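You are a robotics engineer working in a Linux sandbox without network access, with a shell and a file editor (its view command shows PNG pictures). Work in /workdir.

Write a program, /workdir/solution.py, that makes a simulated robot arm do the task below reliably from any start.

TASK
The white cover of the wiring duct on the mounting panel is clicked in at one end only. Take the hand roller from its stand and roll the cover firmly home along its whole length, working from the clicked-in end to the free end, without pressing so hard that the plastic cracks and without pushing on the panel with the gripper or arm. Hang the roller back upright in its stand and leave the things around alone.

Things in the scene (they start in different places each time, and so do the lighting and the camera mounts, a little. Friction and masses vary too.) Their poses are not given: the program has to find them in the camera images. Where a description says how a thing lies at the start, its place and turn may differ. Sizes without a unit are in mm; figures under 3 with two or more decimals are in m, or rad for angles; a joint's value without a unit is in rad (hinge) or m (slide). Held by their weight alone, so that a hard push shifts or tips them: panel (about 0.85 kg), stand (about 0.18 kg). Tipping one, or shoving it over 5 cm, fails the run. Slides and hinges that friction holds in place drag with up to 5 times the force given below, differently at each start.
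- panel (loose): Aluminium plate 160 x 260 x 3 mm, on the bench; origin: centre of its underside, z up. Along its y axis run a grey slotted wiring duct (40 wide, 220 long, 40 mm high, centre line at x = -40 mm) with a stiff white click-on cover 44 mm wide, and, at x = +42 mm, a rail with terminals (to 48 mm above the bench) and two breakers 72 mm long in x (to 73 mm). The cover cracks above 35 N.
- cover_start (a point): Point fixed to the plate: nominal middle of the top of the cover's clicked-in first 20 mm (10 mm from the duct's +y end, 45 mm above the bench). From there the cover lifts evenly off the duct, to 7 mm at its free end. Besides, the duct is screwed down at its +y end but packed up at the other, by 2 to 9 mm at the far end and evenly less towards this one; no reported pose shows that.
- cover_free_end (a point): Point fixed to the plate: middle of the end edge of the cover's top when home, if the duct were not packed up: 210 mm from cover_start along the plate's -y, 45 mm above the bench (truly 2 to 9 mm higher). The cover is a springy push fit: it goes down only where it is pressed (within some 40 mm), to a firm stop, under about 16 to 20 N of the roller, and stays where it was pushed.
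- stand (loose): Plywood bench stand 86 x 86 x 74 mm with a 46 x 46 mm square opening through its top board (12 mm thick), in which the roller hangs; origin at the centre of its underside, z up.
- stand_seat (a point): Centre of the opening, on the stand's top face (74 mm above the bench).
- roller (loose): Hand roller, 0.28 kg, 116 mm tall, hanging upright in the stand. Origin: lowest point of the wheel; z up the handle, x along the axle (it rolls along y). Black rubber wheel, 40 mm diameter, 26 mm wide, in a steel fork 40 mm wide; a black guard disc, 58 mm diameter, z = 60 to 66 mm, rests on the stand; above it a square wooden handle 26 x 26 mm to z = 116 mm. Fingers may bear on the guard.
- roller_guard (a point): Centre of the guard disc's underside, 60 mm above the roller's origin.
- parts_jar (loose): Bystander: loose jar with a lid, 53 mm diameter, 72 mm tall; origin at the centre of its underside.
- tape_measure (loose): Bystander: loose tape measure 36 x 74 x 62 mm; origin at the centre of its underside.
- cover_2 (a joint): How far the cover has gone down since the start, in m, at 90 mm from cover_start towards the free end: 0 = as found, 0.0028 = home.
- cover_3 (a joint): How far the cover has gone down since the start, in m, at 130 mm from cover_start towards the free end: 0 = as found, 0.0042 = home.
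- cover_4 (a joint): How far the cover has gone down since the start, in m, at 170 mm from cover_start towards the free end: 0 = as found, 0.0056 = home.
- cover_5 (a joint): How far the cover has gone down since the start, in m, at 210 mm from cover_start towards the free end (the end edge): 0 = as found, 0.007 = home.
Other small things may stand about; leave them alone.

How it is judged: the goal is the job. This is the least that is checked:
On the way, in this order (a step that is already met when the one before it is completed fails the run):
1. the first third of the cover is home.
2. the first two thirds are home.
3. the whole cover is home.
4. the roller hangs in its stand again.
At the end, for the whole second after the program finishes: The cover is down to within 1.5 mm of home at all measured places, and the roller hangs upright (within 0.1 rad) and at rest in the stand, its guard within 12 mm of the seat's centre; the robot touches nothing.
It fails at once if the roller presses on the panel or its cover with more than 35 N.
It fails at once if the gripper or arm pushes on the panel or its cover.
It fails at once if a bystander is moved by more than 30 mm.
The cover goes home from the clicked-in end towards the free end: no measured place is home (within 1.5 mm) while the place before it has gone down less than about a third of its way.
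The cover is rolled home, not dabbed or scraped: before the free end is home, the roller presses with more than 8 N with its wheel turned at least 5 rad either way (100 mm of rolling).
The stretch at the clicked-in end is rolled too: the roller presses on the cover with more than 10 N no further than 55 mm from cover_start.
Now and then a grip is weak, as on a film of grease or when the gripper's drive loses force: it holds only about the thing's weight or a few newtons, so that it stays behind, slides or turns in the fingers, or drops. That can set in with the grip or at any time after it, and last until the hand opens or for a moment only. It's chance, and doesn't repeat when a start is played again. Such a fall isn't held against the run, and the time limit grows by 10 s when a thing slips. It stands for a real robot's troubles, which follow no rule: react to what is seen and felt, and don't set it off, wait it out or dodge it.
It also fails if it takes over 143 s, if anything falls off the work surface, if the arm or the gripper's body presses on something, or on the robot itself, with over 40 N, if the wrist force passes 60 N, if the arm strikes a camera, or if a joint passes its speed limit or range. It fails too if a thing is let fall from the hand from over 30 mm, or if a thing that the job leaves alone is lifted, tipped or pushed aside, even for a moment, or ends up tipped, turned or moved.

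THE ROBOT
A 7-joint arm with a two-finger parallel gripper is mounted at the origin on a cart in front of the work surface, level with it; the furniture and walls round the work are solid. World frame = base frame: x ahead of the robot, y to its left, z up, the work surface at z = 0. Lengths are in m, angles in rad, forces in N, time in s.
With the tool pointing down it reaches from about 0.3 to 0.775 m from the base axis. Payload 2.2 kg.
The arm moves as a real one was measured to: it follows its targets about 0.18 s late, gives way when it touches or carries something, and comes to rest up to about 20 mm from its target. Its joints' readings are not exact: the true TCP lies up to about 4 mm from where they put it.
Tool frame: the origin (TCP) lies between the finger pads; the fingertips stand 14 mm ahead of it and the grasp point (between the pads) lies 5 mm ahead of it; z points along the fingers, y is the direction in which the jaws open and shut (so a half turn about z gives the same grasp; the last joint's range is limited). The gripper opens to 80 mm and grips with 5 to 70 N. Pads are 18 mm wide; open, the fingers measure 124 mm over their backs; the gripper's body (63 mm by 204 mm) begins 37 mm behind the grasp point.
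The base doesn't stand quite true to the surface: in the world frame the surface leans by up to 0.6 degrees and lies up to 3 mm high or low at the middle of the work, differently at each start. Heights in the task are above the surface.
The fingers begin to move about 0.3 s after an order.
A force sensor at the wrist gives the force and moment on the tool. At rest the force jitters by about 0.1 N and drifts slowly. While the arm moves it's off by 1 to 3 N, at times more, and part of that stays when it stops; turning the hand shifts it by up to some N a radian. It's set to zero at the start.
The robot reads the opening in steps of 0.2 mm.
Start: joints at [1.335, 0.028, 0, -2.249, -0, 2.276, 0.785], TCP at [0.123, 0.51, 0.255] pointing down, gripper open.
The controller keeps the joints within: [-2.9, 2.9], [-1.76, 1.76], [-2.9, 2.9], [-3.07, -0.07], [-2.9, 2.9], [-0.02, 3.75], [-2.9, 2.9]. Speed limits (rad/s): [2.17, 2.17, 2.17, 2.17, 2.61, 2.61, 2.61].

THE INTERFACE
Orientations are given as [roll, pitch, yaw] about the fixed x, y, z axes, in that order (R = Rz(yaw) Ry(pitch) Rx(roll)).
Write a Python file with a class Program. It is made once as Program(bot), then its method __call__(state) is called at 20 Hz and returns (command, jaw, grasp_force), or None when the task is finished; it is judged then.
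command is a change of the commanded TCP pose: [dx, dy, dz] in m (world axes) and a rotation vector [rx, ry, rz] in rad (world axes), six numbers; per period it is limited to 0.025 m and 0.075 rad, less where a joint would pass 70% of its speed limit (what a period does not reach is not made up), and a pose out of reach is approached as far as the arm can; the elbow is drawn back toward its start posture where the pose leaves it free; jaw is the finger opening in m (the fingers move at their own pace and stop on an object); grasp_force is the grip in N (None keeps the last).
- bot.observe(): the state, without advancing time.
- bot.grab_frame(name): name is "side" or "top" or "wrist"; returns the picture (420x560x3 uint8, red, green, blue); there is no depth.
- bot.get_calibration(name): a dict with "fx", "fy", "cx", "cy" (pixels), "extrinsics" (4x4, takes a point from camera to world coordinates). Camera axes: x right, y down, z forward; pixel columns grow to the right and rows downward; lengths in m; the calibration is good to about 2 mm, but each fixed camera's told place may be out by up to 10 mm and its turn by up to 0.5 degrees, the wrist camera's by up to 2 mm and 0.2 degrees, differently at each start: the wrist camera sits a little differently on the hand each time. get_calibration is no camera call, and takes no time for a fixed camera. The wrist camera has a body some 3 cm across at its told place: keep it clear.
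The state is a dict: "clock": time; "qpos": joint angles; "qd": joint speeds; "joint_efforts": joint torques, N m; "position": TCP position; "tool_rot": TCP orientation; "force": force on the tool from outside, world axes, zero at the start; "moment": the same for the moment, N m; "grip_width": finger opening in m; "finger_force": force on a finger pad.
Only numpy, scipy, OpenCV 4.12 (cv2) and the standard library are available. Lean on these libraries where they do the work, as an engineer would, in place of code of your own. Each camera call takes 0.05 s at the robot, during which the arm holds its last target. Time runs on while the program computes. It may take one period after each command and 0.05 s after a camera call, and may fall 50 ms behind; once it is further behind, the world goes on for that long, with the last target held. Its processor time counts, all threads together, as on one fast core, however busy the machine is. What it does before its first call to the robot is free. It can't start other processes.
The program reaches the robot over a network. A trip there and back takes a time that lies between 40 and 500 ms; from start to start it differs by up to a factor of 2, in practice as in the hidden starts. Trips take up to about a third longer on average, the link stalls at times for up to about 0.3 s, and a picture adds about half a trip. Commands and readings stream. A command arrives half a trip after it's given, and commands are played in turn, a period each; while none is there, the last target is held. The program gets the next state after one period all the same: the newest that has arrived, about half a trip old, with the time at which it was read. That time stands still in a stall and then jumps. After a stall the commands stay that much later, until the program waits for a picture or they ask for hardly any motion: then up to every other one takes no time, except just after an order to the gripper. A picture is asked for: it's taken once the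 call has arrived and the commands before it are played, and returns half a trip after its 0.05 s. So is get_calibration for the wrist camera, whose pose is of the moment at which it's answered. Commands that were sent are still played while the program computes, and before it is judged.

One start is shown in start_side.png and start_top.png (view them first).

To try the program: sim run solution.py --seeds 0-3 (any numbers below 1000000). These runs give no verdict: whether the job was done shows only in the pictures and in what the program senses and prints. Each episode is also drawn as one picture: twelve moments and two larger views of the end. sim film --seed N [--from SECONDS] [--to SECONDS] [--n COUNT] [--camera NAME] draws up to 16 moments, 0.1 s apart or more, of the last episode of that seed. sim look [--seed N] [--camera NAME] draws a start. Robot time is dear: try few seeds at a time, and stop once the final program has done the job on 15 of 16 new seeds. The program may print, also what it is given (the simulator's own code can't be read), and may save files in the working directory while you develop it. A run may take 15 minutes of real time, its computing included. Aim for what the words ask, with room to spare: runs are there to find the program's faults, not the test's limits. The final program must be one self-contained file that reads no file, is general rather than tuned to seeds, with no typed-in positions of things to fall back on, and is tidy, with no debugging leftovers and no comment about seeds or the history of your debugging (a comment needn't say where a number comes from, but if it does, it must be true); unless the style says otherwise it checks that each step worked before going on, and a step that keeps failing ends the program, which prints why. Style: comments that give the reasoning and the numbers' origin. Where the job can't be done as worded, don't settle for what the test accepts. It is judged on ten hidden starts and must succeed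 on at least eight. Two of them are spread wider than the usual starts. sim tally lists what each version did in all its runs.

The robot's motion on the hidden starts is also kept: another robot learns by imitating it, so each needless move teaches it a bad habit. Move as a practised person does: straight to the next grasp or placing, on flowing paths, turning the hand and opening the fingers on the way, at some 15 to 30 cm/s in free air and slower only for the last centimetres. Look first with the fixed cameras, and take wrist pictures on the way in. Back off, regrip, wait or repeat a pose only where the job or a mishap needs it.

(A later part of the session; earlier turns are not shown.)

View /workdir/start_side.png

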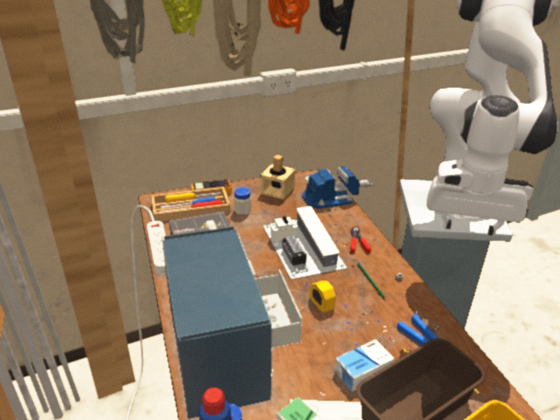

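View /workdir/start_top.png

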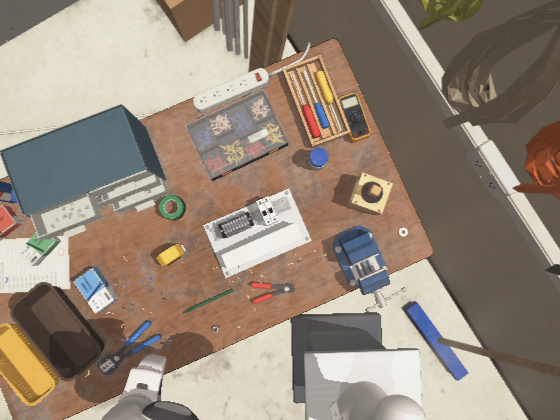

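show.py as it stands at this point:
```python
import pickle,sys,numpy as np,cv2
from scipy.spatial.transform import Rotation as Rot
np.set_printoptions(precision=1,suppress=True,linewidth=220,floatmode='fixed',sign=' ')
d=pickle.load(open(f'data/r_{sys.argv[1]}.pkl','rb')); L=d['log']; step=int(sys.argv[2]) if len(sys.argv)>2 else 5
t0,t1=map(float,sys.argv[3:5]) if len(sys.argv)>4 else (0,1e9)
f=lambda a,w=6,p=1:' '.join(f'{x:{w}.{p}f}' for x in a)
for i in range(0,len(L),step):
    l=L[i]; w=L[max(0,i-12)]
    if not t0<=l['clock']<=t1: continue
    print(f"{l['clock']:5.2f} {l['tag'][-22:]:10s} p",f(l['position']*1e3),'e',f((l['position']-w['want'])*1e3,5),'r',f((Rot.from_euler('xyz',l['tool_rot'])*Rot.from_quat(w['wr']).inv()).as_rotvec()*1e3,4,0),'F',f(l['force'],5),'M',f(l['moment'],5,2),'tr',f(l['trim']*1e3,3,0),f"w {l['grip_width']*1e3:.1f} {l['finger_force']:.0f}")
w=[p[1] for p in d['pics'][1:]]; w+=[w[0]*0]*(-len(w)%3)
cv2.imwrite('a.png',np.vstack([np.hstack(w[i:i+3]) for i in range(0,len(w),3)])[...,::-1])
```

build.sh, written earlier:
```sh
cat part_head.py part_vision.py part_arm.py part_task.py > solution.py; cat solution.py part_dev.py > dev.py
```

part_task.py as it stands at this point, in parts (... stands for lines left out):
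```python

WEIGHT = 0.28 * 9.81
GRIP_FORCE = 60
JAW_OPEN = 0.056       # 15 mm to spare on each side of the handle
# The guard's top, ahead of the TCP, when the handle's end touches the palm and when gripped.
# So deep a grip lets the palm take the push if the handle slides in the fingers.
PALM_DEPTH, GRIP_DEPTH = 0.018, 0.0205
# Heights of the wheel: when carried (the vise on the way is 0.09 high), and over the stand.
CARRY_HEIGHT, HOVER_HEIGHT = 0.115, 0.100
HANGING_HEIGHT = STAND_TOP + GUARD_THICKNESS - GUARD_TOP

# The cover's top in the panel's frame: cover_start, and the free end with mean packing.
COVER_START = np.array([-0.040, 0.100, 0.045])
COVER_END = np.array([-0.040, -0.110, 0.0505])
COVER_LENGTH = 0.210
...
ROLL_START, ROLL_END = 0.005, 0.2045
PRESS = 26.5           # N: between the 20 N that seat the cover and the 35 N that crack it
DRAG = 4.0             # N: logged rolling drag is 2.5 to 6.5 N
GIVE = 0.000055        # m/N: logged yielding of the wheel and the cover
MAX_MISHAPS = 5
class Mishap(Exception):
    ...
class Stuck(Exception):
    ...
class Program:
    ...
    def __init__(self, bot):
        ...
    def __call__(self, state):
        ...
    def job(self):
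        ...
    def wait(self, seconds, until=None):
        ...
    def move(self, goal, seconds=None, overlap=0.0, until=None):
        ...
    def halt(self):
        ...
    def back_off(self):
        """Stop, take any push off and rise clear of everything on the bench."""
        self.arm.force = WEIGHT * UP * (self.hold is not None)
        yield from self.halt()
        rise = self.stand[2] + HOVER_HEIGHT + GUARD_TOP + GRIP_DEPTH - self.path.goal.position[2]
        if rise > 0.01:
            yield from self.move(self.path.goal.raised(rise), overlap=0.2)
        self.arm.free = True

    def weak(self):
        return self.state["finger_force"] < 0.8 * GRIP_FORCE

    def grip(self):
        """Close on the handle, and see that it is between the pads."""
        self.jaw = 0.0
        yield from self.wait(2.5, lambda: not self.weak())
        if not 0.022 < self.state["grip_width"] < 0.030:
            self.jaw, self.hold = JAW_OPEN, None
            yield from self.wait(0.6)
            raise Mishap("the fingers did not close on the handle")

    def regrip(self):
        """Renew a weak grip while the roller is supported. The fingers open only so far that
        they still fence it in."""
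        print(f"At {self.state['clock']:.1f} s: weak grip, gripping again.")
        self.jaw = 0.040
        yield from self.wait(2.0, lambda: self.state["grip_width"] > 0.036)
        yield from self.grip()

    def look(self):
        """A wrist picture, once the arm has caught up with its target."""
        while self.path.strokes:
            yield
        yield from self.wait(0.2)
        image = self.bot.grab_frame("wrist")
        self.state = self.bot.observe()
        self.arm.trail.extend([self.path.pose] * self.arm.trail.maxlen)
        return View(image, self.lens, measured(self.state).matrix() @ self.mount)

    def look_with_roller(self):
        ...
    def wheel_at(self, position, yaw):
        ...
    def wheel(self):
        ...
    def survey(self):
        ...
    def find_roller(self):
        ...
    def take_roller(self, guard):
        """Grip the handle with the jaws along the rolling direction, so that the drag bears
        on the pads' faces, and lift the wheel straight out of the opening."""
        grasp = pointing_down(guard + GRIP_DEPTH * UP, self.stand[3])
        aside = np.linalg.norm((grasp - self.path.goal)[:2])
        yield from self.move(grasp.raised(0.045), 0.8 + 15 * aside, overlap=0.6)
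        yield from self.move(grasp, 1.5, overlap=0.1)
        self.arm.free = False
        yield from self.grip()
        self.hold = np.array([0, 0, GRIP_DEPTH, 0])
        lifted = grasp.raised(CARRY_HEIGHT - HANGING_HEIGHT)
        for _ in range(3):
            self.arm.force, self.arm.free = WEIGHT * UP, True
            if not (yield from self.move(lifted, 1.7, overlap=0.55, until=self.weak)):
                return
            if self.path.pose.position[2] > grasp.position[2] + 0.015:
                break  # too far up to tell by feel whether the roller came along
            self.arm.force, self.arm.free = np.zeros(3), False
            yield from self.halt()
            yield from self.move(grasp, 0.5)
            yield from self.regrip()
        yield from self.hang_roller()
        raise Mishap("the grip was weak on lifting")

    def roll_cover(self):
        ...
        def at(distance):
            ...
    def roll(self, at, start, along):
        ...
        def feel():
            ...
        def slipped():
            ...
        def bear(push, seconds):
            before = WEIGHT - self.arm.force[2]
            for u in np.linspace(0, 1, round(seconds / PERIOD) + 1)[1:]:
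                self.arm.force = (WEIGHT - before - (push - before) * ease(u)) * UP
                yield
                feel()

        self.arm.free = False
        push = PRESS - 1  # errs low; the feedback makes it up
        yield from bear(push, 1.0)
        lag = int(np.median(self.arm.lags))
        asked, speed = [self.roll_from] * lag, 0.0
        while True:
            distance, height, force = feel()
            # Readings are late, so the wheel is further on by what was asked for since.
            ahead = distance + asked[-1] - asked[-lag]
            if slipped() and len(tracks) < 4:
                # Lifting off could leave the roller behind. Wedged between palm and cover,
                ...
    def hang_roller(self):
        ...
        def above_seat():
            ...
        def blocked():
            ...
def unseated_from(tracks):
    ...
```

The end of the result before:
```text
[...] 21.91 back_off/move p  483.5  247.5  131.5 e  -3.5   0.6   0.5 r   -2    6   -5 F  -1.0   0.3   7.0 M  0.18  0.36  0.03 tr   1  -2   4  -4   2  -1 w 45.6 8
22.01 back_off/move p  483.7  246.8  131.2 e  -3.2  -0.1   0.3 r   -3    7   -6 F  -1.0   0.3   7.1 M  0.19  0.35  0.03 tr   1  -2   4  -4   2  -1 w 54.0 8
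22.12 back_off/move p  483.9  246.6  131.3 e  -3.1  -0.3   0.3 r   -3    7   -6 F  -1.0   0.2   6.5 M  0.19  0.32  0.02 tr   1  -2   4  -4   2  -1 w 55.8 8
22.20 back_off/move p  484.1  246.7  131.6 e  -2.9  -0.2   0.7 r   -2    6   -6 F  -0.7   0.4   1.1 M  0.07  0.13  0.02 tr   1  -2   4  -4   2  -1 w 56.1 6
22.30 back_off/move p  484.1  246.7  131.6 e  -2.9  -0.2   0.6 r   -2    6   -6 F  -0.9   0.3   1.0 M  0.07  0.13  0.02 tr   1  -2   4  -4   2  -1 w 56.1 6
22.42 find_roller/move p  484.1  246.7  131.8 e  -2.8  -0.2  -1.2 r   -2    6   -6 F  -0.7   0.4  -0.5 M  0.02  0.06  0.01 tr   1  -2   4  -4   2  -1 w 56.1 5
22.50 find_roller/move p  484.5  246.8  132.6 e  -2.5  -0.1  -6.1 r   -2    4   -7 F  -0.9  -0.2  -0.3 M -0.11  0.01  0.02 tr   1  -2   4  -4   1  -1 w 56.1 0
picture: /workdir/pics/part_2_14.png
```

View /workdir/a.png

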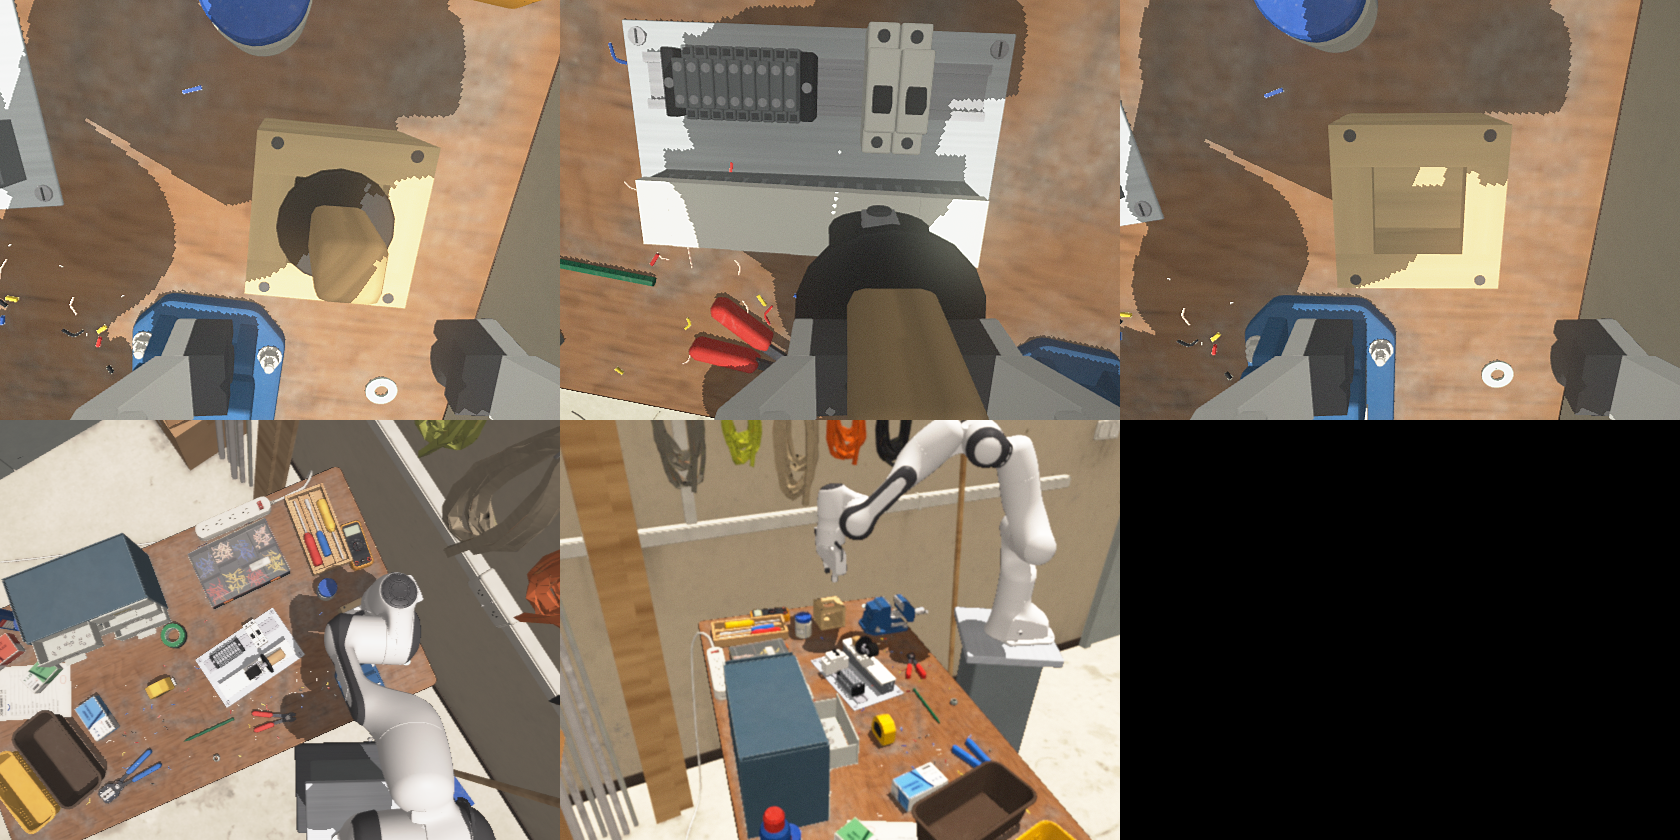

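```bash
cd /workdir; python3 - <<'E'
s=open('part_task.py').read()
a=s.index("    def grip(self)"); b=s.index("    def look(self)")
s=s[:a]+'''    def grip(self):
        self.jaw = 0.0
        yield from self.wait(2.0, lambda: not self.weak())

    def regrip(self):
        """Renew a weak grip while the roller is supported. The fingers open only so far that
        they still fence it in."""
        print(f"At {self.state['clock']:.1f} s: weak grip, gripping again.")
        self.jaw = 0.040
        yield from self.wait(2.0, lambda: self.state["grip_width"] > 0.036)
        yield from self.grip()

'''+s[b:]
s=s.replace('''        yield from self.grip()
        self.hold = np.array''','''        yield from self.grip()
        if not 0.023 < self.state["grip_width"] < 0.029:
            self.jaw = JAW_OPEN
            yield from self.wait(0.6)
            raise Mishap("the fingers did not close on the 26 mm handle")
        self.hold = np.array''')
a=s.index("                # Lifting off could"); b=s.index("                continue\n")
s=s[:a]+'''                # Lifting off could leave the roller behind, so grip again where it stands.
                # With hardly any push the wheel rolls freely and the pads can right it.
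                level = np.percentile([row[1] for row in tracks[-1][-30:]] or [height], 75)
                self.path.head_for(at(min(max(ahead - 0.008, distance), ROLL_END - 0.015)), 0.3)
                yield from bear(3, 0.4)
                yield from self.regrip()
                distance, height, _ = feel()
                self.hold[2] = max(self.hold[2] + height - level, PALM_DEPTH)
                tracks.append([])
                asked, speed = [distance] * lag, 0.0
                self.path.head_for(at(distance), 0.8)
                yield from bear(push, 0.8)
'''+s[b:]
s=s.replace("(the vise on the way is 0.09 high)","(the vise on the way measures 0.10)").replace("0.115, 0.100","0.125, 0.105")
s=s.replace('''        rise = self.stand[2] + HOVER_HEIGHT + GUARD_TOP + GRIP_DEPTH - self.path.goal.position[2]
''','''        below = 0.06 if self.hold is None else GUARD_TOP + self.hold[2]  # clears a handle, too
        rise = self.stand[2] + CARRY_HEIGHT + below - self.path.goal.position[2]
''')
open('part_task.py','w').write(s)
E
sh build.sh; . ./mk.sh; mk t1.py roll_cover/roll 45 "r[0],r[1],5";  mk t2.py roll_cover/roll 75 "r[0],r[1],5"; mk t3.py take_roller/move 62 "r[0],r[1],5"; sim run t1.py --seeds 14 | grep -v drawn; sim run t2.py --seeds 2 | grep -v drawn; sim run t3.py --seeds 3 | grep -v drawn; python3 show.py 95669233 3 18 24.5 | cut -c1-200
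```

```text
seed 14: ran (48.19 s, 2.77 s of it while the program computed)
  peaks (forces smoothed over 0.04 s; joint_speed as a share of its limit): {'wrist_N': 25.86, 'joint_speed': 0.2}
  printed:
    inject 18.2583
    At 19.1 s: weak grip, gripping again.
    At 23.2 s: weak grip, gripping again.
    At 27.2 s: weak grip, gripping again.
    At 38.0 s: the roller cannot be made out in the hand.
    At 40.3 s: the roller cannot be made out in the hand.
    At 41.8 s: the roller cannot be made out in the hand.
    At 43.2 s: the roller cannot be made out in the hand.
    At 44.7 s: the roller cannot be made out in the hand.
    At 46.2 s: the roller cannot be made out in the hand.
    Giving up: too many mishaps, the last: the roller cannot be made out in the hand
    reach 206.3 last 202.0 dz 1.3 F [ 5.4 24.  28.7] log 95669233 lag 14.0 weak (10.7917, 28.7667, 71) shares [1.0, 0.87, 0.78, 0.92, 1.0, 0.2, 0.4, 0.27, 0.33, 0.31, 0.42, 0.3, 0.24, 0.25, 0.22, 0.22, 0.3, 0.24, 0.33, 0.27, 0.42, 0.2, 0.36, 0.4, 0.16, 0.18, 0.4, 0.27, 0.44]
1 run
seed 2: ran (51.13 s, 1.88 s of it while the program computed)
  peaks (forces smoothed over 0.04 s; joint_speed as a share of its limit): {'wrist_N': 24.72, 'joint_speed': 0.33}
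  printed:
    At 15.4 s: weak grip, gripping again.
    inject 21.6333
    At 22.5 s: weak grip, gripping again.
    At 29.8 s: the roller cannot be made out in the hand.
    At 33.9 s: the roller caught on the stand.
    At 38.2 s: the roller caught on the stand.
    At 42.3 s: the roller caught on the stand.
    Done: the cover is home and the roller hangs in its stand.
    reach 202.9 last 202.4 dz 0.1 F [ 9.1 25.9 27.2] log 95612551 lag 13.0 weak (16.1, 24.375, 61) shares [1.0, 0.94, 0.71, 0.92, 1.0, 0.39, 0.48, 0.35, 0.41, 0.38, 0.52, 0.56, 0.46, 1.0, 0.66, 0.55, 0.58, 0.61, 1.0, 0.77, 1.0, 0.85, 1.0, 1.0, 0.77]
1 run
seed 3: ran (31.79 s, 0.78 s of it while the program computed)
  peaks (forces smoothed over 0.04 s; joint_speed as a share of its limit): {'wrist_N': 23.83, 'joint_speed': 0.34}
  printed:
    Done: the cover is home and the roller hangs in its stand.
    reach 201.7 last 203.2 dz -0.1 F [23.8 25.3 27.1] log 92416886 lag 13.0 weak None shares [1.0, 0.75, 0.75, 0.87, 1.0, 0.91, 0.69, 0.8, 0.8]
1 run
18.01 roll_cover/roll p  446.1  304.5  135.1 e  -0.9  -3.5  -0.4 r  -10    0   -3 F  -3.4   1.6  23.3 M  0.47  0.90  0.07 tr   1  -2   4  -4   2  -2 w 25.7 60
18.18 roll_cover/roll p  448.9  300.4  135.4 e  -2.7  -0.6  -0.3 r   -7    2   -2 F  -5.1   3.8  23.4 M  1.04  1.42  0.07 tr   1  -2   4  -4   2  -2 w 25.7 60
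18.32 roll_cover/roll p  450.8  297.5  135.5 e  -5.2   3.4  -0.4 r   -6    3   -1 F  -6.4   3.9  24.0 M  1.07  1.63  0.06 tr   1  -2   4  -4   2  -2 w 25.7 60
18.47 roll_cover/roll p  454.9  291.1  135.8 e  -5.6   3.9  -0.3 r   -6    3   -0 F  -4.6   2.1  25.4 M  0.59  1.32  0.07 tr   1  -2   4  -4   2  -2 w 25.7 60
18.59 roll_cover/roll p  461.3  281.2  136.1 e  -3.7   0.9  -0.3 r   -8    2   -3 F  -4.5   1.9  24.6 M  0.44  1.13  0.09 tr   1  -2   4  -4   2  -2 w 25.7 60
18.77 roll_cover/roll/bear p  467.4  268.5  132.9 e  -2.1  -4.9  -3.6 r  -13    8   -6 F  -0.3   1.9  10.6 M  0.29  0.09  0.02 tr   1  -2   4  -4   2  -2 w 27.7 5
18.88 roll_cover/roll/bear p  471.7  262.6  130.0 e  -2.3  -3.9  -6.8 r  -15   11   -8 F  -2.4   2.4  19.2 M  0.93  0.94  0.01 tr   1  -2   4  -4   2  -2 w 29.5 13
19.07 roll_cover/roll/bear p  474.0  259.2  130.2 e  -4.5  -0.3  -6.8 r  -11   12   -5 F  -4.5   4.6  18.6 M  1.41  1.26 -0.01 tr   1  -2   4  -4   2  -2 w 29.7 12
19.23 roll_cover/roll/regrip p  476.3  255.4  130.3 e  -6.7   2.8  -6.9 r   -9   13   -4 F  -4.4   4.9  17.8 M  1.49  1.23 -0.02 tr   1  -2   4  -4   2  -2 w 30.0 13
19.36 roll_cover/roll/regrip p  477.4  253.7  130.5 e  -6.8   2.9  -6.8 r   -6   14   -6 F  -3.0   3.7  15.5 M  1.13  0.86 -0.01 tr   1  -2   4  -4   2  -2 w 29.7 12
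19.52 roll_cover/roll/regrip p  477.7  254.0  131.6 e  -5.5   1.6  -5.6 r   -5   12   -6 F  -1.2   1.2   0.7 M  0.27  0.29 -0.00 tr   1  -2   4  -4   2  -2 w 29.7 7
19.67 roll_cover/roll/regrip p  478.3  253.9  132.9 e  -4.8   1.5  -4.3 r   -4   10   -7 F  -1.6   0.4  -1.1 M -0.06  0.29  0.01 tr   1  -2   4  -4   2  -2 w 28.1 53
19.82 roll_cover/roll/regrip p  478.5  253.4  133.0 e  -4.6   1.0  -4.3 r   -4   10   -8 F  -1.5   0.4  -0.9 M -0.02  0.30  0.02 tr   1  -2   4  -4   2  -2 w 28.1 53
19.97 roll_cover/roll/regrip p  478.8  253.1  133.1 e  -4.3   0.6  -4.1 r   -5    9   -8 F  -0.3   0.0  -1.0 M -0.04 -0.06  0.00 tr   1  -2   4  -4   2  -2 w 35.9 0
20.10 cover/roll/regrip/grip p  479.0  252.9  133.2 e  -4.1   0.4  -4.0 r   -5    9   -9 F  -0.6   0.4  -1.6 M  0.01 -0.00  0.00 tr   1  -2   4  -4   2  -2 w 39.7 1
20.25 cover/roll/regrip/grip p  479.0  252.9  133.2 e  -4.1   0.4  -4.0 r   -5    9   -9 F  -0.5   0.5  -1.5 M  0.02 -0.00 -0.00 tr   1  -2   4  -4   2  -2 w 40.0 1
20.31 cover/roll/regrip/grip p  479.0  252.9  133.2 e  -4.1   0.4  -4.0 r   -5    9   -9 F  -0.6   0.5  -1.6 M  0.03  0.01  0.02 tr   1  -2   4  -4   2  -2 w 40.0 1
20.57 cover/roll/regrip/grip p  479.0  252.8  133.2 e  -4.1   0.4  -4.0 r   -5    9   -9 F  -0.5   0.5  -1.4 M  0.06 -0.00  0.00 tr   1  -2   4  -4   2  -2 w 40.0 1
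20.70 cover/roll/regrip/grip p  479.0  252.8  133.2 e  -4.1   0.3  -4.0 r   -5    9   -9 F  -0.5   0.6  -1.4 M  0.05 -0.00 -0.01 tr   1  -2   4  -4   2  -2 w 40.0 1
20.85 cover/roll/regrip/grip p  479.7  253.1  134.4 e  -3.4   0.6  -2.8 r   -3    7   -9 F  -1.1   0.5   3.3 M  0.08  0.35  0.04 tr   1  -2   4  -4   2  -2 w 35.2 44
20.99 cover/roll/regrip/grip p  480.3  253.2  136.0 e  -2.8   0.7  -1.2 r   -2    4   -9 F  -0.9   0.3  -0.5 M -0.05  0.23  0.04 tr   1  -2   4  -4   2  -2 w 32.9 46
21.15 cover/roll/regrip/grip p  480.3  253.2  136.0 e  -2.8   0.7  -1.2 r   -2    4   -9 F  -1.2   0.1  -0.2 M -0.05  0.25  0.03 tr   1  -2   4  -4   2  -2 w 32.9 46
21.31 cover/roll/regrip/grip p  480.4  253.1  136.0 e  -2.8   0.7  -1.2 r   -2    4   -9 F  -1.1   0.1  -0.2 M -0.03  0.27  0.02 tr   1  -2   4  -4   2  -2 w 32.9 46
21.42 cover/roll/regrip/grip p  480.4  253.0  136.0 e  -2.7   0.6  -1.2 r   -2    4  -10 F  -1.0   0.0  -0.3 M -0.04  0.27  0.02 tr   1  -2   4  -4   2  -2 w 32.9 46
21.62 cover/roll/regrip/grip p  480.5  252.9  136.0 e  -2.7   0.5  -1.2 r   -2    4  -10 F  -1.1   0.0  -0.1 M -0.04  0.27  0.03 tr   1  -2   4  -4   2  -2 w 32.9 46
21.74 cover/roll/regrip/grip p  480.5  252.9  136.0 e  -2.7   0.5  -1.2 r   -2    4  -10 F  -1.0   0.0  -0.2 M -0.05  0.27  0.03 tr   1  -2   4  -4   2  -2 w 32.9 46
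21.91 cover/roll/regrip/grip p  480.5  252.9  136.0 e  -2.6   0.5  -1.2 r   -2    4  -10 F  -1.0   0.0  -0.1 M -0.04  0.27  0.03 tr   1  -2   4  -4   2  -2 w 32.9 46
22.06 roll_cover/roll/bear p  480.5  252.9  136.0 e  -2.6   0.4  -1.2 r   -2    4  -10 F  -1.0   0.1  -0.0 M -0.03  0.27  0.02 tr   1  -2   4  -4   2  -2 w 32.9 46
22.20 roll_cover/roll/bear p  480.5  252.9  136.0 e  -2.6   0.4  -1.2 r   -2    4  -10 F  -0.9   0.1  -0.2 M -0.03  0.26  0.01 tr   1  -2   4  -4   2  -2 w 32.9 46
22.35 roll_cover/roll/bear p  480.5  252.8  136.0 e  -2.6   0.4  -1.2 r   -2    4  -10 F  -1.0   0.0   0.0 M -0.04  0.27  0.04 tr   1  -2   4  -4   2  -2 w 32.9 46
22.50 roll_cover/roll/bear p  480.5  252.8  136.0 e  -2.6   0.4  -1.2 r   -2    4  -10 F  -1.1   0.1  -0.0 M -0.03  0.27  0.03 tr   1  -2   4  -4   2  -2 w 32.9 46
22.67 roll_cover/roll/bear p  480.5  252.8  136.0 e  -2.6   0.3  -1.1 r   -2    4  -10 F  -0.9   0.1   0.2 M -0.02  0.26  0.03 tr   1  -2   4  -4   2  -2 w 32.9 46
22.82 roll_cover/roll/bear p  480.0  252.5  135.5 e  -2.9  -0.3  -1.3 r   -3    5  -10 F  -0.8   0.2   6.9 M  0.16  0.36  0.02 tr   1  -2   4  -4   2  -2 w 33.1 48
22.93 roll_cover/roll/bear p  479.7  252.3  135.2 e  -2.9  -0.9  -0.9 r   -3    6  -10 F  -0.9   0.4  11.7 M  0.32  0.41  0.03 tr   1  -2   4  -4   2  -2 w 33.1 49
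23.12 roll_cover/roll/bear p  479.5  252.3  134.6 e  -2.8  -1.4  -0.8 r   -4    7  -10 F  -0.9   0.6  20.2 M  0.54  0.57  0.02 tr   1  -2   4  -4   2  -2 w 33.1 52
23.26 roll_cover/roll/regrip p  479.2  252.6  134.5 e  -2.9  -1.4  -0.5 r   -4    7   -9 F  -0.9   0.4  21.7 M  0.61  0.60  0.03 tr   1  -2   4  -4   2  -2 w 33.1 52
23.43 roll_cover/roll/regrip p  479.2  252.8  134.5 e  -2.9  -1.2  -0.5 r   -4    7   -9 F  -1.4   0.6  20.7 M  0.66  0.69  0.02 tr   1  -2   4  -4   2  -2 w 33.1 52
23.57 roll_cover/roll/regrip p  479.9  253.4  135.4 e  -2.3  -0.6   0.4 r   -3    5   -9 F  -1.4   0.3   7.4 M  0.21  0.58  0.05 tr   1  -2   4  -4   2  -2 w 33.1 48
23.72 roll_cover/roll/regrip p  480.0  253.5  135.7 e  -2.1  -0.5   0.8 r   -3    5   -9 F  -1.3   0.1   3.1 M  0.05  0.39  0.04 tr   1  -2   4  -4   2  -2 w 32.9 47
23.83 roll_cover/roll/regrip p  480.1  253.5  135.8 e  -2.1  -0.5   0.8 r   -3    5   -9 F  -1.3   0.0   3.0 M  0.03  0.38  0.04 tr   1  -2   4  -4   2  -2 w 32.9 47
24.02 cover/roll/regrip/grip p  480.1  253.4  135.8 e  -2.0  -0.6   0.8 r   -3    4   -9 F   0.0   0.1  -1.0 M -0.05 -0.04  0.00 tr   1  -2   4  -4   2  -2 w 38.1 0
24.17 cover/roll/regrip/grip p  480.2  253.2  135.7 e  -2.0  -0.7   0.7 r   -3    5   -9 F  -0.0   0.6  -1.5 M  0.04  0.00 -0.01 tr   1  -2   4  -4   2  -2 w 40.0 1
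24.32 cover/roll/regrip/grip p  480.2  253.2  135.7 e  -2.0  -0.7   0.7 r   -3    5   -9 F  -0.1   0.5  -1.4 M  0.05  0.01  0.00 tr   1  -2   4  -4   2  -2 w 40.0 1
24.44 cover/roll/regrip/grip p  480.2  253.2  135.7 e  -2.0  -0.7   0.7 r   -3    5   -9 F  -0.2   0.5  -1.4 M  0.03  0.02 -0.01 tr   1  -2   4  -4   2  -2 w 40.0 1
```

```bash
cd /workdir; sim film --seed 14 --from 18.4 --to 23 --n 16 --camera wrist; python3 show.py 95669233 3 10.5 11.3| cut -c1-200; cp a.png b.png;  python3 show.py 95612551 2 13.6 16| cut -c1-200; python3 show.py 95612551 4 21.5 27| cut -c1-200; python3 -c "
import pickle,numpy as np
np.set_printoptions(precision=1,suppress=True,linewidth=200)
d=pickle.load(open('data/r_95612551.pkl','rb'));print(*d['notes'],sep='\n'); print(d['record'][0][0].T*[[1e3],[1e3],[1]])"
```

View /workdir/a.png

View /workdir/pics/part_3_14.png

```text
picture: /workdir/pics/part_3_14.png
10.53 roll_cover/move p  598.9   -4.1  130.1 e   0.7   0.2 -10.3 r    1    0    1 F   0.2   0.4  -3.3 M -0.02  0.02 -0.01 tr   2  -1   4  -2   4  -2 w 25.7 60
10.68 roll_cover/move p  599.4   -4.0  148.4 e   1.1   0.3 -10.0 r    1   -1    1 F  -0.6   0.6  -3.8 M -0.03  0.05 -0.01 tr   2  -1   4  -2   4  -2 w 25.7 60
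10.84 roll_cover/move p  601.0   -3.9  169.2 e   2.8   0.4  -7.1 r    1   -2    1 F   0.3   1.1  -3.5 M -0.05 -0.01  0.01 tr   1  -1   4  -3   4  -2 w 25.7 60
10.97 roll_cover/move p  601.4   -4.0  185.0 e   3.1   0.3  -7.2 r    2   -3    1 F   0.1   1.3  -3.0 M -0.03  0.01 -0.00 tr   1  -1   4  -3   4  -2 w 25.7 60
11.13 roll_cover/move p  600.9   -3.7  199.9 e   3.1  -0.5  -4.1 r    2   -3    1 F  -0.1   0.6  -2.6 M -0.08 -0.00 -0.00 tr   1  -1   4  -3   4  -2 w 25.7 60
11.28 roll_cover/move p  599.6    0.1  208.7 e   4.1  -3.1  -2.4 r    1   -3   -1 F   0.0  -0.2  -3.0 M -0.11  0.02 -0.01 tr   0  -1   4  -3   5  -2 w 25.7 60
13.62 roll_cover/move p  452.6  305.6  178.6 e  -1.1  -4.1   2.4 r   -3   -5    3 F  -1.3  -1.6  -2.1 M  0.06 -0.00  0.00 tr   1  -2   3  -3   2   1 w 25.7 53
13.75 roll_cover/move p  444.2  323.4  168.5 e  -3.3  -0.1   0.2 r   -3   -5    4 F  -1.3  -0.8  -3.4 M  0.12  0.02 -0.02 tr   1  -2   3  -3   2   0 w 25.7 53
13.85 roll_cover/move p  439.6  333.8  160.5 e  -3.3  -0.2  -0.2 r   -4   -4    5 F  -1.3  -0.9  -3.2 M  0.13  0.01 -0.02 tr   1  -2   3  -3   2   0 w 25.7 53
13.94 roll_cover/move p  437.1  339.8  153.8 e  -2.8  -0.7  -0.2 r   -4   -4    5 F  -1.4  -0.0  -3.0 M  0.12  0.00 -0.03 tr   2  -2   3  -3   2   0 w 25.7 53
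14.05 roll_cover/roll/bear p  436.2  343.1  147.0 e  -2.5  -0.4  -1.3 r   -3   -2    5 F  -1.3  -0.4  -2.9 M  0.10 -0.02 -0.03 tr   2  -2   3  -3   2   0 w 25.7 53
14.14 roll_cover/roll/bear p  436.4  343.4  142.4 e  -2.0  -0.5  -1.2 r   -2   -1    5 F  -0.8  -0.6  -2.5 M  0.05 -0.04 -0.01 tr   2  -2   3  -3   2   0 w 25.7 53
14.25 roll_cover/roll/bear p  437.1  342.8  137.9 e  -1.3  -1.2  -1.3 r   -2   -1    3 F  -1.1  -0.9  -3.0 M  0.03 -0.06 -0.02 tr   2  -2   3  -3   2   0 w 25.7 53
14.34 roll_cover/roll/bear p  437.6  342.3  135.0 e  -0.8  -1.6  -0.7 r   -2   -0    1 F  -1.0  -0.6  -3.3 M  0.02 -0.05 -0.03 tr   2  -2   3  -3   2   0 w 25.7 53
14.43 roll_cover/roll/bear p  437.9  342.4  132.8 e  -0.5  -1.5  -0.3 r   -1   -0    1 F  -1.2  -1.1  -2.9 M  0.02 -0.06 -0.02 tr   2  -2   3  -3   2   0 w 25.7 53
14.55 roll_cover/roll/bear p  438.0  342.6  131.5 e  -0.4  -1.4  -0.0 r   -1   -0    1 F  -1.9  -1.4   0.2 M -0.08  0.09 -0.02 tr   2  -2   3  -3   2   0 w 25.7 53
14.63 roll_cover/roll/bear p  438.0  342.6  131.5 e  -0.4  -1.3   0.7 r   -0   -0    1 F  -1.6  -1.3   0.1 M -0.08  0.10 -0.02 tr   2  -2   3  -3   2   0 w 25.7 53
14.72 roll_cover/roll/bear p  438.0  342.6  131.5 e  -0.4  -1.3   0.8 r   -1   -0    1 F  -1.6  -1.2   0.1 M -0.08  0.11 -0.01 tr   2  -2   3  -3   2   0 w 25.7 53
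14.82 roll_cover/roll/bear p  438.0  342.5  131.3 e  -0.4  -1.4   0.6 r   -1   -0    1 F  -2.0  -1.4   3.4 M -0.10  0.15 -0.02 tr   2  -2   3  -3   2   0 w 25.7 53
14.94 roll_cover/roll/bear p  437.5  342.0  130.5 e  -0.9  -1.9  -0.1 r   -3    0    1 F  -1.6  -1.4   4.9 M -0.02  0.02 -0.02 tr   2  -2   3  -3   2   0 w 25.7 53
15.04 roll_cover/roll/bear p  436.6  341.2  128.6 e  -1.8  -2.7  -2.1 r   -6    3    2 F  -1.9  -0.9  12.0 M  0.03  0.08 -0.02 tr   2  -2   3  -3   2   0 w 25.7 60
15.12 roll_cover/roll/bear p  436.6  341.2  128.6 e  -1.8  -2.7  -2.1 r   -7    2    2 F  -2.0  -0.8  14.3 M -0.01  0.13 -0.03 tr   2  -2   3  -3   2   0 w 25.7 60
15.24 roll_cover/roll/bear p  436.5  341.2  128.4 e  -1.9  -2.7  -2.2 r   -8    2    2 F  -2.1  -0.9  17.3 M -0.03  0.17 -0.03 tr   2  -2   3  -3   2   0 w 25.7 60
15.33 roll_cover/roll/bear p  436.5  341.2  128.4 e  -1.9  -2.7  -2.3 r   -8    2    2 F  -2.1  -0.8  18.5 M -0.04  0.20 -0.03 tr   2  -2   3  -3   2   0 w 25.7 60
15.39 roll_cover/roll/regrip p  436.5  341.2  128.4 e  -1.9  -2.7  -2.3 r   -8    2    2 F  -2.1  -0.9  19.1 M -0.05  0.20 -0.01 tr   2  -2   3  -3   2   0 w 25.7 60
15.52 roll_cover/roll/regrip p  436.4  341.2  128.3 e  -2.0  -2.7  -2.3 r   -9    2    1 F  -2.2  -1.0  20.4 M -0.05  0.23 -0.00 tr   2  -2   3  -3   2   0 w 25.7 60
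15.60 roll_cover/roll/regrip p  436.6  341.2  128.6 e  -2.0  -2.2  -2.1 r   -9    1    0 F  -2.2  -0.6  14.4 M  0.04  0.18 -0.01 tr   2  -2   3  -3   2   0 w 25.7 60
15.73 roll_cover/roll/regrip p  437.1  340.9  129.1 e  -1.8  -1.2  -1.6 r   -8    0   -0 F  -2.6  -0.8   2.9 M  0.02  0.29 -0.01 tr   2  -2   3  -3   2   0 w 25.7 60
15.83 roll_cover/roll/regrip p  437.3  340.7  129.2 e  -1.7  -0.9  -1.5 r   -8    0   -0 F  -3.1  -0.9   1.1 M -0.03  0.41 -0.01 tr   2  -2   3  -3   2   0 w 25.7 60
15.91 roll_cover/roll/regrip p  437.3  340.7  129.2 e  -1.7  -0.9  -1.5 r   -8    0   -0 F  -3.1  -0.8   1.3 M -0.05  0.39 -0.02 tr   2  -2   3  -3   2   0 w 25.7 60
21.55 roll_cover/roll p  473.8  202.6  131.5 e  -3.1   6.2  -0.7 r  -14    2    6 F  -4.0   5.0  22.7 M  1.60  0.88 -0.06 tr   2  -2   3  -3   2   0 w 25.7 60
21.75 roll_cover/roll p  476.7  192.1  131.8 e  -3.0   6.0  -0.7 r  -14    3    6 F  -4.0   2.5  23.5 M  0.97  0.74 -0.04 tr   2  -2   3  -3   2   0 w 25.7 60
21.91 roll_cover/roll p  480.2  179.1  132.1 e  -1.3   0.1  -0.7 r  -15    4    2 F  -3.2   1.4  24.1 M  0.94  0.73 -0.00 tr   2  -2   3  -3   2   0 w 25.7 60
22.14 roll_cover/roll/bear p  481.3  174.3  131.9 e  -1.9   1.8  -1.0 r  -15    3    4 F  -1.6   4.7  20.8 M  1.59  0.17 -0.06 tr   2  -2   3  -3   2   0 w 26.3 5
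22.29 roll_cover/roll/bear p  482.3  172.1  131.9 e  -2.3   4.7  -1.1 r  -14    2    5 F  -3.2   5.0  22.5 M  1.63  0.56 -0.05 tr   2  -2   3  -3   2   0 w 26.6 5
22.52 roll_cover/roll/regrip p  483.7  167.9  132.0 e  -1.4   2.5  -1.1 r  -14    2    5 F  -3.3   4.6  22.1 M  1.64  0.55 -0.05 tr   2  -2   3  -3   2   0 w 26.6 5
22.75 roll_cover/roll/regrip p  484.2  166.5  132.0 e  -1.2   2.0  -1.1 r  -14    2    5 F  -2.8   2.1  21.8 M  1.02  0.35 -0.05 tr   2  -2   3  -3   2   0 w 26.6 5
22.94 roll_cover/roll/regrip p  483.7  169.8  132.6 e   0.5  -3.0  -0.3 r  -12    1   10 F  -1.9  -0.6   6.3 M  0.19  0.17 -0.01 tr   2  -2   3  -3   2   0 w 26.3 5
23.12 roll_cover/roll/regrip p  483.4  171.2  132.7 e   0.3  -1.9  -0.1 r  -12    1    9 F  -2.9  -1.1   3.5 M  0.03  0.37 -0.03 tr   2  -2   3  -3   2   0 w 25.7 59
23.34 roll_cover/roll/regrip p  483.4  171.2  132.8 e   0.4  -1.8  -0.1 r  -11    1    9 F  -1.3  -0.9   2.7 M  0.09 -0.04 -0.04 tr   2  -2   3  -3   2   0 w 27.5 0
23.53 cover/roll/regrip/grip p  483.5  171.2  133.0 e   0.4  -1.8   0.1 r  -11    1    9 F  -1.4  -1.2   1.0 M  0.02 -0.02 -0.02 tr   2  -2   3  -3   2   0 w 39.5 0
23.74 cover/roll/regrip/grip p  483.7  170.8  133.1 e   0.6  -2.2   0.2 r  -11    0    8 F  -1.5  -1.3   1.3 M -0.01  0.00 -0.02 tr   2  -2   3  -3   2   0 w 40.0 1
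23.91 cover/roll/regrip/grip p  483.8  170.5  133.1 e   0.7  -2.5   0.2 r  -11    0    7 F  -1.7  -1.4   1.5 M  0.01  0.01 -0.01 tr   2  -2   3  -3   2   0 w 40.0 1
24.14 cover/roll/regrip/grip p  483.9  170.4  133.1 e   0.8  -2.6   0.2 r  -11    0    7 F  -1.5  -1.2   1.6 M -0.01  0.03 -0.01 tr   2  -2   3  -3   2   0 w 40.0 1
24.32 cover/roll/regrip/grip p  483.9  170.3  133.1 e   0.8  -2.7   0.2 r  -11    0    7 F  -1.9  -0.8   3.4 M  0.14  0.13  0.00 tr   2  -2   3  -3   2   0 w 35.9 2
24.53 roll_cover/roll/bear p  484.1  170.4  133.7 e   1.0  -2.6   0.8 r  -11   -1    7 F  -2.0  -1.1   0.2 M  0.07  0.11 -0.02 tr   2  -2   3  -3   2   0 w 29.5 51
24.74 roll_cover/roll/bear p  484.1  170.4  133.7 e   1.0  -2.6   0.9 r  -11   -1    7 F  -1.8  -1.0   0.3 M  0.08  0.08 -0.02 tr   2  -2   3  -3   2   0 w 29.5 51
24.93 roll_cover/roll/bear p  484.1  170.4  133.7 e   1.0  -2.6   0.9 r  -11   -1    7 F  -1.8  -1.1   0.3 M  0.07  0.09 -0.02 tr   2  -2   3  -3   2   0 w 29.5 51
25.06 roll_cover/roll/bear p  484.0  170.3  133.6 e   0.9  -2.5   0.7 r  -11   -1    7 F  -1.8  -1.0   1.6 M  0.12  0.08 -0.02 tr   2  -2   3  -3   2   0 w 29.5 51
25.35 roll_cover/roll p  483.3  169.5  132.9 e  -0.2  -2.2  -0.0 r  -10    2    5 F  -1.2  -0.1  13.7 M  0.56  0.01 -0.03 tr   2  -2   3  -3   2   0 w 29.5 53
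25.54 roll_cover/roll p  483.1  168.8  132.6 e  -0.7  -1.3  -0.3 r  -10    3    4 F  -1.1   0.3  19.2 M  0.72  0.00 -0.03 tr   2  -2   3  -3   2   0 w 29.5 54
25.74 roll_cover/roll p  483.2  168.5  132.6 e  -0.9  -1.0  -0.4 r  -10    3    3 F  -1.0   0.4  20.3 M  0.75  0.02 -0.03 tr   2  -2   3  -3   2   0 w 29.5 54
25.94 roll_cover/roll p  483.5  167.4  132.6 e  -0.8  -1.1  -0.5 r  -10    3    1 F  -1.3   0.6  21.2 M  0.83  0.15  0.01 tr   2  -2   3  -3   2   0 w 29.5 54
26.14 roll_cover/roll p  485.2  162.6  132.6 e   0.5  -4.2  -0.5 r  -10    3   -1 F  -2.5   0.5  23.1 M  0.85  0.47  0.05 tr   2  -2   3  -3   2   0 w 29.5 55
26.34 roll_cover/roll/bear p  486.2  158.8  132.7 e   1.1  -6.4  -0.4 r  -10    3   -2 F  -2.8   0.2  22.9 M  0.83  0.48  0.06 tr   2  -2   3  -3   2   0 w 29.5 55
26.52 roll_cover/roll p  486.4  157.6  132.7 e   0.9  -6.0  -0.4 r  -10    3   -2 F  -2.7   0.4  23.2 M  0.87  0.49  0.06 tr   2  -2   3  -3   2   0 w 29.5 55
26.74 roll_cover/roll p  487.4  153.8  132.8 e  -0.0  -2.5  -0.5 r   -9    3    0 F  -3.4   2.9  23.3 M  1.61  0.67  0.02 tr   2  -2   3  -3   2   0 w 29.7 56
26.93 roll_cover/roll p  488.0  154.7  134.9 e   0.6  -2.0   1.6 r   -7   -0    4 F  -2.1  -0.5  -1.3 M  0.16  0.04 -0.01 tr   2  -2   3  -3   2   0 w 29.5 51
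panel [0.5045 0.2708 0.017  0.256 ] 1.0
stand [ 0.5722  0.0431 -0.0013 -0.0233] 0.94
hanging_guard [0.5722 0.0431 0.0787] 0.71
hold [-0.0001  0.0013  0.0211  0.018 ] 0.92
panel [ 0.502   0.2604 -0.0016  0.2254] 1.0
hold None 0.41
hold [-0.0011 -0.0025  0.0175 -0.1585] 0.46
stand [ 0.572   0.0408 -0.0008 -0.024 ] 1.0
hold [-0.0008 -0.001   0.0157 -0.1465] 0.61
stand [ 0.5771  0.0458 -0.0018 -0.0281] 1.0
hold [-0.0007  0.      0.0138 -0.1947] 0.77
stand [ 0.5843  0.0471 -0.0008 -0.0312] 1.0
hold [-0.0029  0.0011  0.0189 -0.0414] 0.85
stand [ 0.5906  0.0475 -0.0014 -0.019 ] 1.0
stand [ 0.5909  0.0455 -0.0015 -0.0206] 1.0
hanging_guard [0.5923 0.045  0.0785] 0.77
[[ 6.4  6.4  6.6  6.9  7.4  7.4  7.7  7.7  7.7  7.7  7.7  7.8  7.8  7.8]
 [ 0.9  0.9  0.8  0.2 -1.1 -1.1 -1.3 -1.2 -1.2 -1.2 -1.2 -1.1 -1.1 -1.1]
 [ 5.5  6.5  7.8  7.9  8.4  8.4 15.  16.6 17.3 19.2 20.3 20.9 21.5 21.9]]
```

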